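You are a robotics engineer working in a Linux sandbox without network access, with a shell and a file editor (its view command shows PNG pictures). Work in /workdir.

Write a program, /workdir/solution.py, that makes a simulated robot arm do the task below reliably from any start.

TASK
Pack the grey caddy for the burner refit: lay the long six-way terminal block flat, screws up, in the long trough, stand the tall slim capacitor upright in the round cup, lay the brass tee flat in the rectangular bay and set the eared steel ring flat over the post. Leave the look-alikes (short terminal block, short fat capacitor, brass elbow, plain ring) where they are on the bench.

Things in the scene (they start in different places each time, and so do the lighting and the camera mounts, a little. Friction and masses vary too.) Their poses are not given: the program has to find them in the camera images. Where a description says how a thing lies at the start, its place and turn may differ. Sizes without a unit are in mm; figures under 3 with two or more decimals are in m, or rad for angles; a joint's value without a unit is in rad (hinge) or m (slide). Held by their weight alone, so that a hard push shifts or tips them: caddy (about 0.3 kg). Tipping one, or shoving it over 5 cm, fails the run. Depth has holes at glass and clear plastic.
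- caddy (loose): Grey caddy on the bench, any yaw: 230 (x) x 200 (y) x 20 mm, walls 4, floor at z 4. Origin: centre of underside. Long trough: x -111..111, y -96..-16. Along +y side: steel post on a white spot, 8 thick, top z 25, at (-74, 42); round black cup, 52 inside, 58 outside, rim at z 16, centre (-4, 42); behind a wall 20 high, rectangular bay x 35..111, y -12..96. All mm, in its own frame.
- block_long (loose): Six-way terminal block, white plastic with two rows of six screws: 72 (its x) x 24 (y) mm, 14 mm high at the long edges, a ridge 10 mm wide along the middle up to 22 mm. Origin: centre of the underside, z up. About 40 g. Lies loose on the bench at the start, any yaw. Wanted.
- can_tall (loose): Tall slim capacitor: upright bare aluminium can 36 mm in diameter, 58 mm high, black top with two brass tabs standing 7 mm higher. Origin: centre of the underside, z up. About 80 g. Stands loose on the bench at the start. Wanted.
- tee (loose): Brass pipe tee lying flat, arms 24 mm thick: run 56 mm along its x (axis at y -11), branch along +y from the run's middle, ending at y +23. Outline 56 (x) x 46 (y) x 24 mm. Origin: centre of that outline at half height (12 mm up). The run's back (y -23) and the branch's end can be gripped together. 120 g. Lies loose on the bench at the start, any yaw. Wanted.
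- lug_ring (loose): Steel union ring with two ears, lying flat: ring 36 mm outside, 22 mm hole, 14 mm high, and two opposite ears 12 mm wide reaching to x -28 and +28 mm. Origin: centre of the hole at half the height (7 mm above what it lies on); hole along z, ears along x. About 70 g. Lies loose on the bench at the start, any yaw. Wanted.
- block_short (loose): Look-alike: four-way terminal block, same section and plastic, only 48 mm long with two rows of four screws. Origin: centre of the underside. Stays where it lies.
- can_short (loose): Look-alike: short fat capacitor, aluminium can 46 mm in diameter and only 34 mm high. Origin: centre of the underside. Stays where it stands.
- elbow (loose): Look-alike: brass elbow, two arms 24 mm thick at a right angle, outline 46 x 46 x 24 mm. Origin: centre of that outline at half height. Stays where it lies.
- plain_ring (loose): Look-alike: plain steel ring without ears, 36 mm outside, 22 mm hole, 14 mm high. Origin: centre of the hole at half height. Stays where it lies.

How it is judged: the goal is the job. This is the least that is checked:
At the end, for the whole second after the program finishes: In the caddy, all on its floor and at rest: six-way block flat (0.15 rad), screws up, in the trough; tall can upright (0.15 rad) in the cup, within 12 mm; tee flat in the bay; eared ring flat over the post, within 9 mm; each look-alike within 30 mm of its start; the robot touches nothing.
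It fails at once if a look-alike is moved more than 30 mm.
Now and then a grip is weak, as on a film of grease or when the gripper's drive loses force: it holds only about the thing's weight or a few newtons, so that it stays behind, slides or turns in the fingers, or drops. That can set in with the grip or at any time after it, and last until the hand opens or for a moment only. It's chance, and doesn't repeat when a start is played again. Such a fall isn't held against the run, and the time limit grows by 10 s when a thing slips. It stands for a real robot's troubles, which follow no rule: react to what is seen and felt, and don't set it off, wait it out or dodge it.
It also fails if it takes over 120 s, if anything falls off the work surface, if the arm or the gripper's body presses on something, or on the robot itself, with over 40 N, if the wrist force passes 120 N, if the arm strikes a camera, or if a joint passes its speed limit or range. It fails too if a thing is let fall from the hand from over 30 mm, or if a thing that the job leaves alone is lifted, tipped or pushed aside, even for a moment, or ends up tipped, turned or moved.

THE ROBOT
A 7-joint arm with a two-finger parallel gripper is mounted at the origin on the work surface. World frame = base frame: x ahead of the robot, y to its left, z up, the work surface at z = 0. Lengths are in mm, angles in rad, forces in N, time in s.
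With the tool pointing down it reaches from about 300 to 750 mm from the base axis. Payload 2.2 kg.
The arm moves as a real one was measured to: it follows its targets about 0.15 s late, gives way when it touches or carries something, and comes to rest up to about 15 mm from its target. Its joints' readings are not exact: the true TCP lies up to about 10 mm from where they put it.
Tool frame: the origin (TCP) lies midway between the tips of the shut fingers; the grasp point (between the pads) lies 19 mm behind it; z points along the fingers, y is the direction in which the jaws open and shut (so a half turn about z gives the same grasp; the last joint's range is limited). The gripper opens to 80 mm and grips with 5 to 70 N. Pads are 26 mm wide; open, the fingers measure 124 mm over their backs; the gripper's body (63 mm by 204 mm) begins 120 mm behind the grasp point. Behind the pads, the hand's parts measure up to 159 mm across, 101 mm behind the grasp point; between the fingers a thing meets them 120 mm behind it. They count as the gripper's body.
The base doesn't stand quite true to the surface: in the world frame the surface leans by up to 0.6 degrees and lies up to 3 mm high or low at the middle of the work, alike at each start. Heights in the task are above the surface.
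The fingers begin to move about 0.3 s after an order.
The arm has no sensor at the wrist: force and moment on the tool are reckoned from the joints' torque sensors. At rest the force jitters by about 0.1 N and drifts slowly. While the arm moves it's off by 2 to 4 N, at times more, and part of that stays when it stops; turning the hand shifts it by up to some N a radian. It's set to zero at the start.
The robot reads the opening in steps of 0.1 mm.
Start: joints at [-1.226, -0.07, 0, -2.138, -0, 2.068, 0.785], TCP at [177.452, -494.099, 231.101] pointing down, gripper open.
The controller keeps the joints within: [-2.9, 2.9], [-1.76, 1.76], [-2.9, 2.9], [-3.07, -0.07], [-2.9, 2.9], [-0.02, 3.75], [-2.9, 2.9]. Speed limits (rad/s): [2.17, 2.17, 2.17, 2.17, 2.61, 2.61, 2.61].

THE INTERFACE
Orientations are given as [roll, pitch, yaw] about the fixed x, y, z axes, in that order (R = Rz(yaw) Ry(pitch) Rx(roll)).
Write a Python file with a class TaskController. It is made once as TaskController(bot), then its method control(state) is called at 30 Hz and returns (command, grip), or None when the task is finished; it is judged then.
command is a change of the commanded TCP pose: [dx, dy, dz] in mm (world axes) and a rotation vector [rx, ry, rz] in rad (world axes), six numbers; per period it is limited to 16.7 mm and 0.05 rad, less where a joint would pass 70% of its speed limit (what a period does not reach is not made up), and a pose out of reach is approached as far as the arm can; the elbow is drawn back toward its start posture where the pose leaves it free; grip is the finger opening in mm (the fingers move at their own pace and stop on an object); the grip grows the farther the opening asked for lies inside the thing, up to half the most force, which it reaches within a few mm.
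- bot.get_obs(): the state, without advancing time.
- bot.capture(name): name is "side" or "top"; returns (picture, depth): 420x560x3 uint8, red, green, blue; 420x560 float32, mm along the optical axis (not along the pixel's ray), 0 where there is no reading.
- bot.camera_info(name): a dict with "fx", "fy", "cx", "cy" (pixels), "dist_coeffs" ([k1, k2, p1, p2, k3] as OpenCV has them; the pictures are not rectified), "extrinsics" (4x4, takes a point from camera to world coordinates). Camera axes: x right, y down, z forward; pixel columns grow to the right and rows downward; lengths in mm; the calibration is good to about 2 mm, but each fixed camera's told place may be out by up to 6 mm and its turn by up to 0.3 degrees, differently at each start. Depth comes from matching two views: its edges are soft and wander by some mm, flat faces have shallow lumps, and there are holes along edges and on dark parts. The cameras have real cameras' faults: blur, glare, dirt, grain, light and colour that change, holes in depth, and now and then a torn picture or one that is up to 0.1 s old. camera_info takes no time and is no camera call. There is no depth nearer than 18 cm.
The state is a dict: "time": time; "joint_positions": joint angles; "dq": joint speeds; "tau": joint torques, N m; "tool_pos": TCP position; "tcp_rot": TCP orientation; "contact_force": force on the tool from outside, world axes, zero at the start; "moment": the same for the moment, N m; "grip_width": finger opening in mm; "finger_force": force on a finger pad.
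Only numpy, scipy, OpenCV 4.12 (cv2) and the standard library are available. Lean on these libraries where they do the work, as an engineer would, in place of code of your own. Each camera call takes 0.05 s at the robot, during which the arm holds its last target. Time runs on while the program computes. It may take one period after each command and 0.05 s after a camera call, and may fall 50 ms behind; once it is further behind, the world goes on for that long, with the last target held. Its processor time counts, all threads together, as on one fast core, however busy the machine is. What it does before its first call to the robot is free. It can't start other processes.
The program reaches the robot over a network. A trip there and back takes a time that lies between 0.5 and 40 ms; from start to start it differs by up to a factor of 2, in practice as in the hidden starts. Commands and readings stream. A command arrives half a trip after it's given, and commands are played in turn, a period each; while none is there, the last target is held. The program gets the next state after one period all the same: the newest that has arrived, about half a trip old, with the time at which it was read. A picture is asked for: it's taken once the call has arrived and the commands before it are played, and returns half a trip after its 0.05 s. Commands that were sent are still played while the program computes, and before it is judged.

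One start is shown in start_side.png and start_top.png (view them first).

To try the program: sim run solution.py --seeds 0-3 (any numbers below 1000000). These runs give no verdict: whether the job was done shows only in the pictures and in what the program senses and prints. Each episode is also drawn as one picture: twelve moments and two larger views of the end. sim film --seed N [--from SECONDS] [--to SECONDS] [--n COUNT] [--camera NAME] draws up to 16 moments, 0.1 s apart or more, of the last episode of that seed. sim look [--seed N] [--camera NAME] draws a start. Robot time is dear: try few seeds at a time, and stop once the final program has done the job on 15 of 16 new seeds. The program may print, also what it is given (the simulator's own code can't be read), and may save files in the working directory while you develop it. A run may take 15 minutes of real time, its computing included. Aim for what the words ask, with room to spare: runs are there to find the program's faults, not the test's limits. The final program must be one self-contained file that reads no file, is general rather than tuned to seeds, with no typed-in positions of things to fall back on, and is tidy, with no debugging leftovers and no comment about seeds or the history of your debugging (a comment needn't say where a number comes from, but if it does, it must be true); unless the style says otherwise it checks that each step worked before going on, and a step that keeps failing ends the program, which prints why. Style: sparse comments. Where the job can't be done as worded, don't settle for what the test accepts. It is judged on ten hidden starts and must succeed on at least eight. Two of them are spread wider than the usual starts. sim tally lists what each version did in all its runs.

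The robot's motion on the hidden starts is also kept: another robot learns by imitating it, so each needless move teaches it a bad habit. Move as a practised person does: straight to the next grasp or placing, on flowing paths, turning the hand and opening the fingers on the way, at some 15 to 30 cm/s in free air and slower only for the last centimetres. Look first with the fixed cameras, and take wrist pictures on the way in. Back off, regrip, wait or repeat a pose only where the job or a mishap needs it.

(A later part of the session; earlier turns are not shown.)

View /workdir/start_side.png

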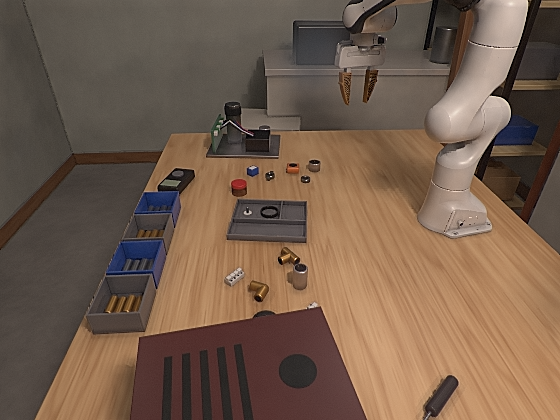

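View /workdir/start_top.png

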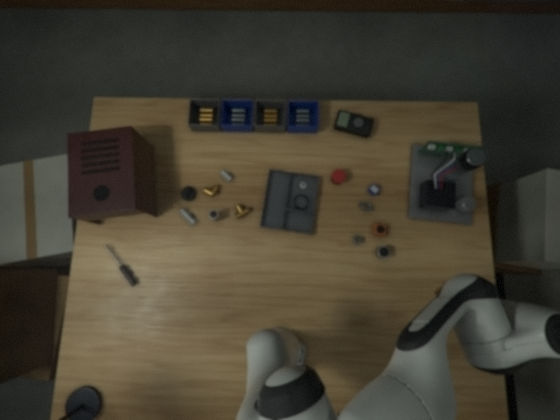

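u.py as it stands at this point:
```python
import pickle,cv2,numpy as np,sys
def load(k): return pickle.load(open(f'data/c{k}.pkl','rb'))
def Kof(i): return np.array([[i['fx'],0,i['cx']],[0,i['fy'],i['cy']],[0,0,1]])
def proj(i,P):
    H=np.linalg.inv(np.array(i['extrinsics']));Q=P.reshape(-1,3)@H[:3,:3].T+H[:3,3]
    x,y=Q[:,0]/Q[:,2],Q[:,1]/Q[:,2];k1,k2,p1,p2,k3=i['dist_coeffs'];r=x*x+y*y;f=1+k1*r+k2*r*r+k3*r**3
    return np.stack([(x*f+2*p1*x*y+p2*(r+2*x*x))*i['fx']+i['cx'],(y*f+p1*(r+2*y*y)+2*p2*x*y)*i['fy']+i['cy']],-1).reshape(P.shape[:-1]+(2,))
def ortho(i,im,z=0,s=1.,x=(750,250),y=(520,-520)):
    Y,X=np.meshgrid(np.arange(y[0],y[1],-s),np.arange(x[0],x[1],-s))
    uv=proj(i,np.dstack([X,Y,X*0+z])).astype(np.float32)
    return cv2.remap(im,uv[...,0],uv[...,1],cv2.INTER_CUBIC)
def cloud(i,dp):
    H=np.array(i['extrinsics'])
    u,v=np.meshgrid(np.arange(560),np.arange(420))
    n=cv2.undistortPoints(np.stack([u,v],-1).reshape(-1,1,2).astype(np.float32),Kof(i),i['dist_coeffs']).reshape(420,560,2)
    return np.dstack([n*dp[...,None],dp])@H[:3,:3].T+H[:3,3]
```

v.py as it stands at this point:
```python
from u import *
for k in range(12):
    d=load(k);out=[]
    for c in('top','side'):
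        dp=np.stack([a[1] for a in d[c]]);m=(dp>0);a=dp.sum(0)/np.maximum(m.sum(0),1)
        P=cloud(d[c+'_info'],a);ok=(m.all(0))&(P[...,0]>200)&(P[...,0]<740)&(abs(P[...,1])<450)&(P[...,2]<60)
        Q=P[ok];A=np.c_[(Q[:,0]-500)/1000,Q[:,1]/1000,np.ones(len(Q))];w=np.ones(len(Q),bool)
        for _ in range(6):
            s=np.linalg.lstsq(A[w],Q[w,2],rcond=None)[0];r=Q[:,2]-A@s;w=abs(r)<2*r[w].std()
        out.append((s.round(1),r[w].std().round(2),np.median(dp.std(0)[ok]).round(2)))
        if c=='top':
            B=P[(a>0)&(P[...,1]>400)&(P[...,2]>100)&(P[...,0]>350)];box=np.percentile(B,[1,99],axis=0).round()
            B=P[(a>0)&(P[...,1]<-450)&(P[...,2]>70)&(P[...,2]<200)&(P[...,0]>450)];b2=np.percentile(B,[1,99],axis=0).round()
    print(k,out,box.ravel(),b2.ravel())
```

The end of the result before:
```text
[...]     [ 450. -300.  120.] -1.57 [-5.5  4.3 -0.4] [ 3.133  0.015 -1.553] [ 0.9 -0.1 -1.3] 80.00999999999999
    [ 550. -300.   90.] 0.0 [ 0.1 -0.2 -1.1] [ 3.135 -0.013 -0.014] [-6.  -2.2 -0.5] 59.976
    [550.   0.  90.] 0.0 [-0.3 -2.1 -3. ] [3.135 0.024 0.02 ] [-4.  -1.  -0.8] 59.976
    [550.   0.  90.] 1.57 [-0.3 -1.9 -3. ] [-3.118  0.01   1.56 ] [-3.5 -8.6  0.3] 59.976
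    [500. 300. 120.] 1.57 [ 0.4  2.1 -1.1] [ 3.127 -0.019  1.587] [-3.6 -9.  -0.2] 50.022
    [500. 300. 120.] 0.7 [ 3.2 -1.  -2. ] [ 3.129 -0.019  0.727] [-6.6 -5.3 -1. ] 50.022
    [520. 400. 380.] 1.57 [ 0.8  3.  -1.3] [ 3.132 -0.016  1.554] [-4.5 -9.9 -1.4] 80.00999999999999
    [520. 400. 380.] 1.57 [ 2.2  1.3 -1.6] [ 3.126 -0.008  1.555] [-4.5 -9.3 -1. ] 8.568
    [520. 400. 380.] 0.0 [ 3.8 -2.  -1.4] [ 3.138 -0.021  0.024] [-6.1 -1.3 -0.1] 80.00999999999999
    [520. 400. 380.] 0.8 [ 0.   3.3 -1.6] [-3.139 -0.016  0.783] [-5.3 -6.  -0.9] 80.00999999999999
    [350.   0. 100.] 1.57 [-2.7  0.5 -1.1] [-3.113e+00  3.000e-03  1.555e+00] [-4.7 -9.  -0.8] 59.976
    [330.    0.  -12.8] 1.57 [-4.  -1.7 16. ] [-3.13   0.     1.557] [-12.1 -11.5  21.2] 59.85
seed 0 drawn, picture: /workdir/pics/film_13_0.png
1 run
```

```bash
cd /workdir; cat > v.py <<'E'
from u import *
from scipy.spatial.transform import Rotation as R
d=pickle.load(open('data/e0.pkl','rb'))
for c,hw in(('side',60),('top',90)):
  T=[]
  for s in d['shots'][:12]:
    st=s['st'];Rm=R.from_euler('xyz',st['tcp_rot']).as_matrix();p=st['tool_pos']
    uv=proj(d[c+'_info'],p-Rm[:,2]*70).round().astype(int);f=460/(2*hw)
    M=np.array([[f,0,230-uv[0]*f],[0,f,230-uv[1]*f]])
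    im=cv2.warpAffine(s[c][0][...,::-1],M,(460,460),flags=cv2.INTER_CUBIC)
    for sg in(-1,1):
      for z in(0,-19,-120):
        q=proj(d[c+'_info'],p+Rm@[0,sg*st['grip_width']/2,z]);q=M@np.r_[q,1]
        cv2.circle(im,tuple(q.round().astype(int).tolist()),2,(0,255,0),-1)
    T.append(im)
  cv2.imwrite(f'o_{c}.png',np.vstack([np.hstack(T[i:i+4]) for i in(0,4,8)]))
L=d['log']
for st,p,y,g in L[-130:-30:2]: print(round(st['time'],2),p.round(1),st['tool_pos'].round(1),st['contact_force'].round(1))
print()
for st,p,y,g in L[60:200:3]: print(round(st['time'],2),p.round(1),(st['tool_pos']-p).round(1),st['contact_force'].round(1),st['grip_width'].__round__(1),g)
E
python3 v.py
```

View /workdir/o_side.png

View /workdir/o_top.png

```text
26.73 [350.   0. 100.] [347.1   1.7  98.6] [-5.  -9.1 -0.6]
26.79 [350.   0. 100.] [347.2   1.4  98.6] [-4.8 -9.2 -0.8]
26.86 [350.   0. 100.] [347.2   1.1  98.7] [-5.  -9.5 -0.7]
26.93 [350.   0. 100.] [347.3   0.8  98.8] [-5.  -9.3 -0.8]
26.99 [350.   0. 100.] [347.3   0.6  98.8] [-4.9 -9.  -0.8]
27.18 [348.7   0.   95.2] [347.3   0.   99. ] [-4.4 -8.8 -0.9]
27.24 [345.5   0.   83.1] [ 3.473e+02 -1.000e-01  9.890e+01] [-4.3 -8.6 -0.7]
27.31 [341.2   0.   66.8] [ 3.47e+02 -1.00e-01  9.83e+01] [-3.4 -9.1 -0.3]
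27.38 [336.6   0.   49.7] [3.452e+02 3.000e-01 9.490e+01] [-2.3 -9.4  1.7]
27.44 [332.7   0.   35.1] [341.1   1.   86.1] [-2.7 -8.8  2.9]
27.51 [330.3   0.   26.3] [334.8   1.9  72.2] [-3.9 -8.   1.3]
27.57 [330.   0.  25.] [328.    2.7  56. ] [-4.9 -7.9  0.3]
27.64 [330.   0.  25.] [322.5   3.   40.9] [-5.2 -7.8 -2.4]
27.71 [330.   0.  25.] [319.9   2.3  30. ] [-5.  -8.3 -1.9]
27.77 [330.   0.  25.] [320.3   1.1  24.2] [-5.  -9.2 -1.6]
27.84 [330.   0.  25.] [3.218e+02 3.000e-01 2.200e+01] [-5.  -8.2 -0.8]
27.91 [330.   0.  25.] [323.6   0.   22.4] [-4.9 -8.1 -0.3]
27.98 [330.   0.  25.] [ 3.252e+02 -1.000e-01  2.310e+01] [-5.7 -8.7 -0.1]
28.04 [330.   0.  25.] [ 3.258e+02 -1.000e-01  2.340e+01] [-5.4 -8.5 -0. ]
28.11 [330.   0.  25.] [ 3.258e+02 -1.000e-01  2.340e+01] [-5.6 -8.5 -0.2]
28.18 [330.   0.  25.] [ 3.258e+02 -1.000e-01  2.340e+01] [-5.6 -8.4 -0.2]
28.24 [330.    0.   24.3] [ 3.258e+02 -1.000e-01  2.340e+01] [-5.6 -8.4 -0.3]
28.31 [330.    0.   22.9] [ 3.258e+02 -1.000e-01  2.340e+01] [-5.6 -8.4 -0.2]
28.38 [330.    0.   21.5] [ 3.258e+02 -1.000e-01  2.340e+01] [-5.5 -8.4 -0.1]
28.44 [330.    0.   20.1] [ 3.258e+02 -1.000e-01  2.340e+01] [-5.5 -8.4 -0.3]
28.51 [330.    0.   18.7] [ 3.258e+02 -1.000e-01  2.340e+01] [-5.5 -8.4 -0.2]
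28.57 [330.    0.   17.3] [ 3.257e+02 -1.000e-01  2.330e+01] [-5.1 -8.5 -0.2]
28.64 [330.    0.   15.9] [ 3.257e+02 -2.000e-01  2.290e+01] [-4.8 -8.2 -0. ]
28.71 [330.    0.   14.5] [ 3.258e+02 -3.000e-01  2.200e+01] [-4.5 -7.6  0. ]
28.77 [330.    0.   13.1] [325.8  -0.4  20.8] [-4.5 -7.3  0.2]
28.84 [330.    0.   11.7] [325.7  -0.5  19.2] [-4.9 -6.9 -0.3]
28.91 [330.    0.   10.3] [325.6  -0.7  17.6] [-4.8 -7.7  0.5]
28.98 [330.    0.    8.9] [325.5  -0.9  16. ] [-4.5 -8.1  0.4]
29.04 [330.    0.    7.5] [325.5  -1.1  14.4] [-4.4 -8.3 -0. ]
29.11 [330.    0.    6.1] [325.5  -1.3  12.9] [-4.6 -9.   0.3]
29.18 [330.    0.    4.7] [325.5  -1.5  11.5] [-4.4 -8.8  0.2]
29.24 [330.    0.    3.3] [325.5  -1.6  10.2] [-4.1 -8.9 -0. ]
29.31 [330.    0.    1.9] [325.4  -1.8   8.8] [-4.  -8.8  0.1]
29.38 [330.    0.    0.5] [325.4  -2.    7.5] [-4.1 -8.6 -0.1]
29.44 [330.    0.   -0.9] [325.4  -2.1   6.1] [-3.9 -8.7 -0.4]
29.51 [330.    0.   -2.3] [325.4  -2.1   4.8] [-4.8 -9.1  2.6]
29.57 [330.    0.   -3.7] [325.7  -1.9   4.1] [-8.2 -9.4  9.8]
29.64 [330.    0.   -5.1] [325.8  -1.9   4.1] [-8.3 -9.4  9.5]
29.71 [330.    0.   -6.5] [325.8  -1.9   4.1] [-8.1 -9.8  9.6]
29.77 [330.    0.   -7.9] [325.8  -1.9   4. ] [-8.8 -9.8 11.1]
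29.84 [330.    0.   -9.3] [325.9  -1.8   3.7] [ -9.8 -10.3  14.6]
29.91 [330.    0.  -10.7] [325.9  -1.8   3.5] [-11.  -10.2  16.9]
29.98 [330.    0.  -12.1] [325.9  -1.7   3.4] [-11.5 -10.6  18.9]
30.04 [330.    0.  -11.6] [326.   -1.7   3.2] [-12.1 -11.5  21.2]
30.23 [330.   0.  -3.] [326.   -1.6   2.9] [-13.7 -11.6  25.8]

2.11 [ 449.2 -300.6  120.3] [-16.3   0.1   5. ] [ 0.5  0.3 -1.8] 80.0 80
2.21 [ 450. -300.  120.] [-10.1   4.1   2.1] [ 0.  1. -1.] 80.0 80
2.31 [ 450. -300.  120.] [-5.9  6.6  0.1] [ 0.2  0.9 -0.6] 80.0 80
2.41 [ 450. -300.  120.] [-4.8  6.4 -0.4] [-0.1  0.2 -1.5] 80.0 80
2.51 [ 450. -300.  120.] [-5.3  4.9 -0.2] [ 0.3 -0.2 -1.4] 80.0 80
2.61 [ 450. -300.  120.] [-5.7  4.1 -0.2] [ 0.9 -0.  -1.1] 80.0 80
2.71 [ 450. -300.  120.] [-5.6  4.1 -0.2] [ 0.9  0.  -1.2] 80.0 80
2.81 [ 450. -300.  120.] [-5.5  4.3 -0.3] [ 0.9  0.  -1.2] 80.0 80
3.02 [ 450.4 -300.   119.9] [-6.   4.  -0.3] [ 1.1  0.1 -1.2] 80.0 60
3.12 [ 452.2 -300.   119.3] [-7.9  4.   0.3] [ 1.4  0.1 -1.3] 80.0 60
3.23 [ 455.5 -300.   118.3] [-10.8   4.2   1.4] [ 1.1 -0.3 -0.9] 80.0 60
3.33 [ 460.1 -300.   117. ] [-13.6   5.1   3.1] [ 0.4 -0.2 -0.8] 79.3 60
3.42 [ 465.6 -300.   115.3] [-16.1   6.1   4.6] [-0.5 -0.4 -0.8] 71.6 60
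3.52 [ 472.1 -300.   113.4] [-18.2   6.6   5.5] [-0.9  1.2 -0.3] 62.5 60
3.62 [ 479.2 -300.   111.3] [-20.    6.5   6.1] [-0.8 -0.8 -1.4] 60.4 60
3.73 [ 486.7 -300.   109. ] [-21.4   6.1   6.3] [-1.2  0.3 -1.2] 60.0 60
3.83 [ 494.7 -300.   106.6] [-22.3   5.6   6.4] [-1.2  0.1 -0.3] 60.0 60
3.92 [ 502.7 -300.   104.2] [-22.7   5.1   6.4] [-3.1  1.2 -0.3] 60.0 60
4.03 [ 510.6 -300.   101.8] [-22.5   4.7   6.4] [-2.5  1.8 -0.2] 60.0 60
4.12 [ 518.4 -300.    99.5] [-21.7   4.6   6.2] [-2.4 -0.6 -0.2] 60.0 60
4.22 [ 525.6 -300.    97.3] [-20.5   4.3   5.9] [-2.3  0.1 -0.2] 60.0 60
4.33 [ 532.3 -300.    95.3] [-18.9   4.    5.4] [-5.3  0.2 -1.5] 60.0 60
4.42 [ 538.2 -300.    93.5] [-16.8   3.5   4.8] [-4.5  0.2 -0.8] 60.0 60
4.53 [ 543.1 -300.    92.1] [-14.3   3.1   4. ] [-5.  -1.4  0.8] 60.0 60
4.62 [ 546.8 -300.    91. ] [-11.4   2.6   3.1] [-6.1 -1.1 -0.2] 60.0 60
4.72 [ 549.2 -300.    90.2] [-8.1  2.2  2. ] [-5.9 -0.9 -0.2] 60.0 60
4.83 [ 550. -300.   90.] [-4.5  1.9  0.8] [-5.8 -1.5 -0.8] 60.0 60
4.92 [ 550. -300.   90.] [-1.3  1.9 -0.1] [-5.7 -1.1 -1.1] 60.0 60
5.03 [ 550. -300.   90.] [ 0.4  2.2 -0.6] [-6.7 -1.7 -1.1] 60.0 60
5.12 [ 550. -300.   90.] [ 0.8  2.1 -0.6] [-6.6 -1.9 -0.8] 60.0 60
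5.22 [ 550. -300.   90.] [ 0.6  1.4 -0.7] [-6.6 -2.2 -0.1] 60.0 60
5.33 [ 550. -300.   90.] [ 0.4  0.7 -0.8] [-6.3 -1.9 -1. ] 60.0 60
5.42 [ 550. -300.   90.] [ 0.2  0.3 -1. ] [-6.2 -2.1 -0.5] 60.0 60
5.53 [ 550.  -299.7   90. ] [ 0.1 -0.5 -1.1] [-6.  -2.2 -0.5] 60.0 60
5.74 [ 550.  -295.1   90. ] [-0.1 -5.9 -1.3] [-5.8 -2.1 -0.6] 60.0 60
5.84 [ 550.  -285.7   90. ] [  0.  -15.   -1.4] [-5.9 -2.4 -0.7] 60.0 60
5.94 [ 550. -272.   90.] [  1.6 -25.6  -1.4] [-5.8 -4.1 -1.1] 60.0 60
6.04 [ 550.  -254.7   90. ] [  5.1 -34.1  -2.3] [-6.1 -3.1 -0.3] 60.0 60
6.14 [ 550.  -234.5   90. ] [  7.6 -39.5  -4.8] [-5.1 -3.1 -0.6] 60.0 60
6.24 [ 550. -212.   90.] [  8.1 -43.2  -6.6] [-5.6 -3.4 -1.8] 60.0 60
6.34 [ 550.  -187.8   90. ] [  7.4 -45.7  -6.5] [-4.7 -2.1 -0.8] 60.0 60
6.44 [ 550.  -162.7   90. ] [  5.8 -47.1  -5.3] [-5.5 -2.7 -0.5] 60.0 60
6.54 [ 550.  -137.3   90. ] [  4.1 -47.1  -4.1] [-5.8 -2.8 -0.3] 60.0 60
6.64 [ 550.  -112.2   90. ] [  3.2 -46.1  -3.5] [-5.9 -2.1 -0. ] 60.0 60
6.74 [550. -88.  90.] [  2.5 -44.3  -3.5] [-6.7 -2.2 -0.3] 60.0 60
6.84 [550.  -65.5  90. ] [  1.9 -41.6  -3.5] [-6.  -2.2 -1.7] 60.0 60
6.94 [550.  -45.3  90. ] [  1.4 -37.9  -3.4] [-6.  -2.6  0.1] 60.0 60
```

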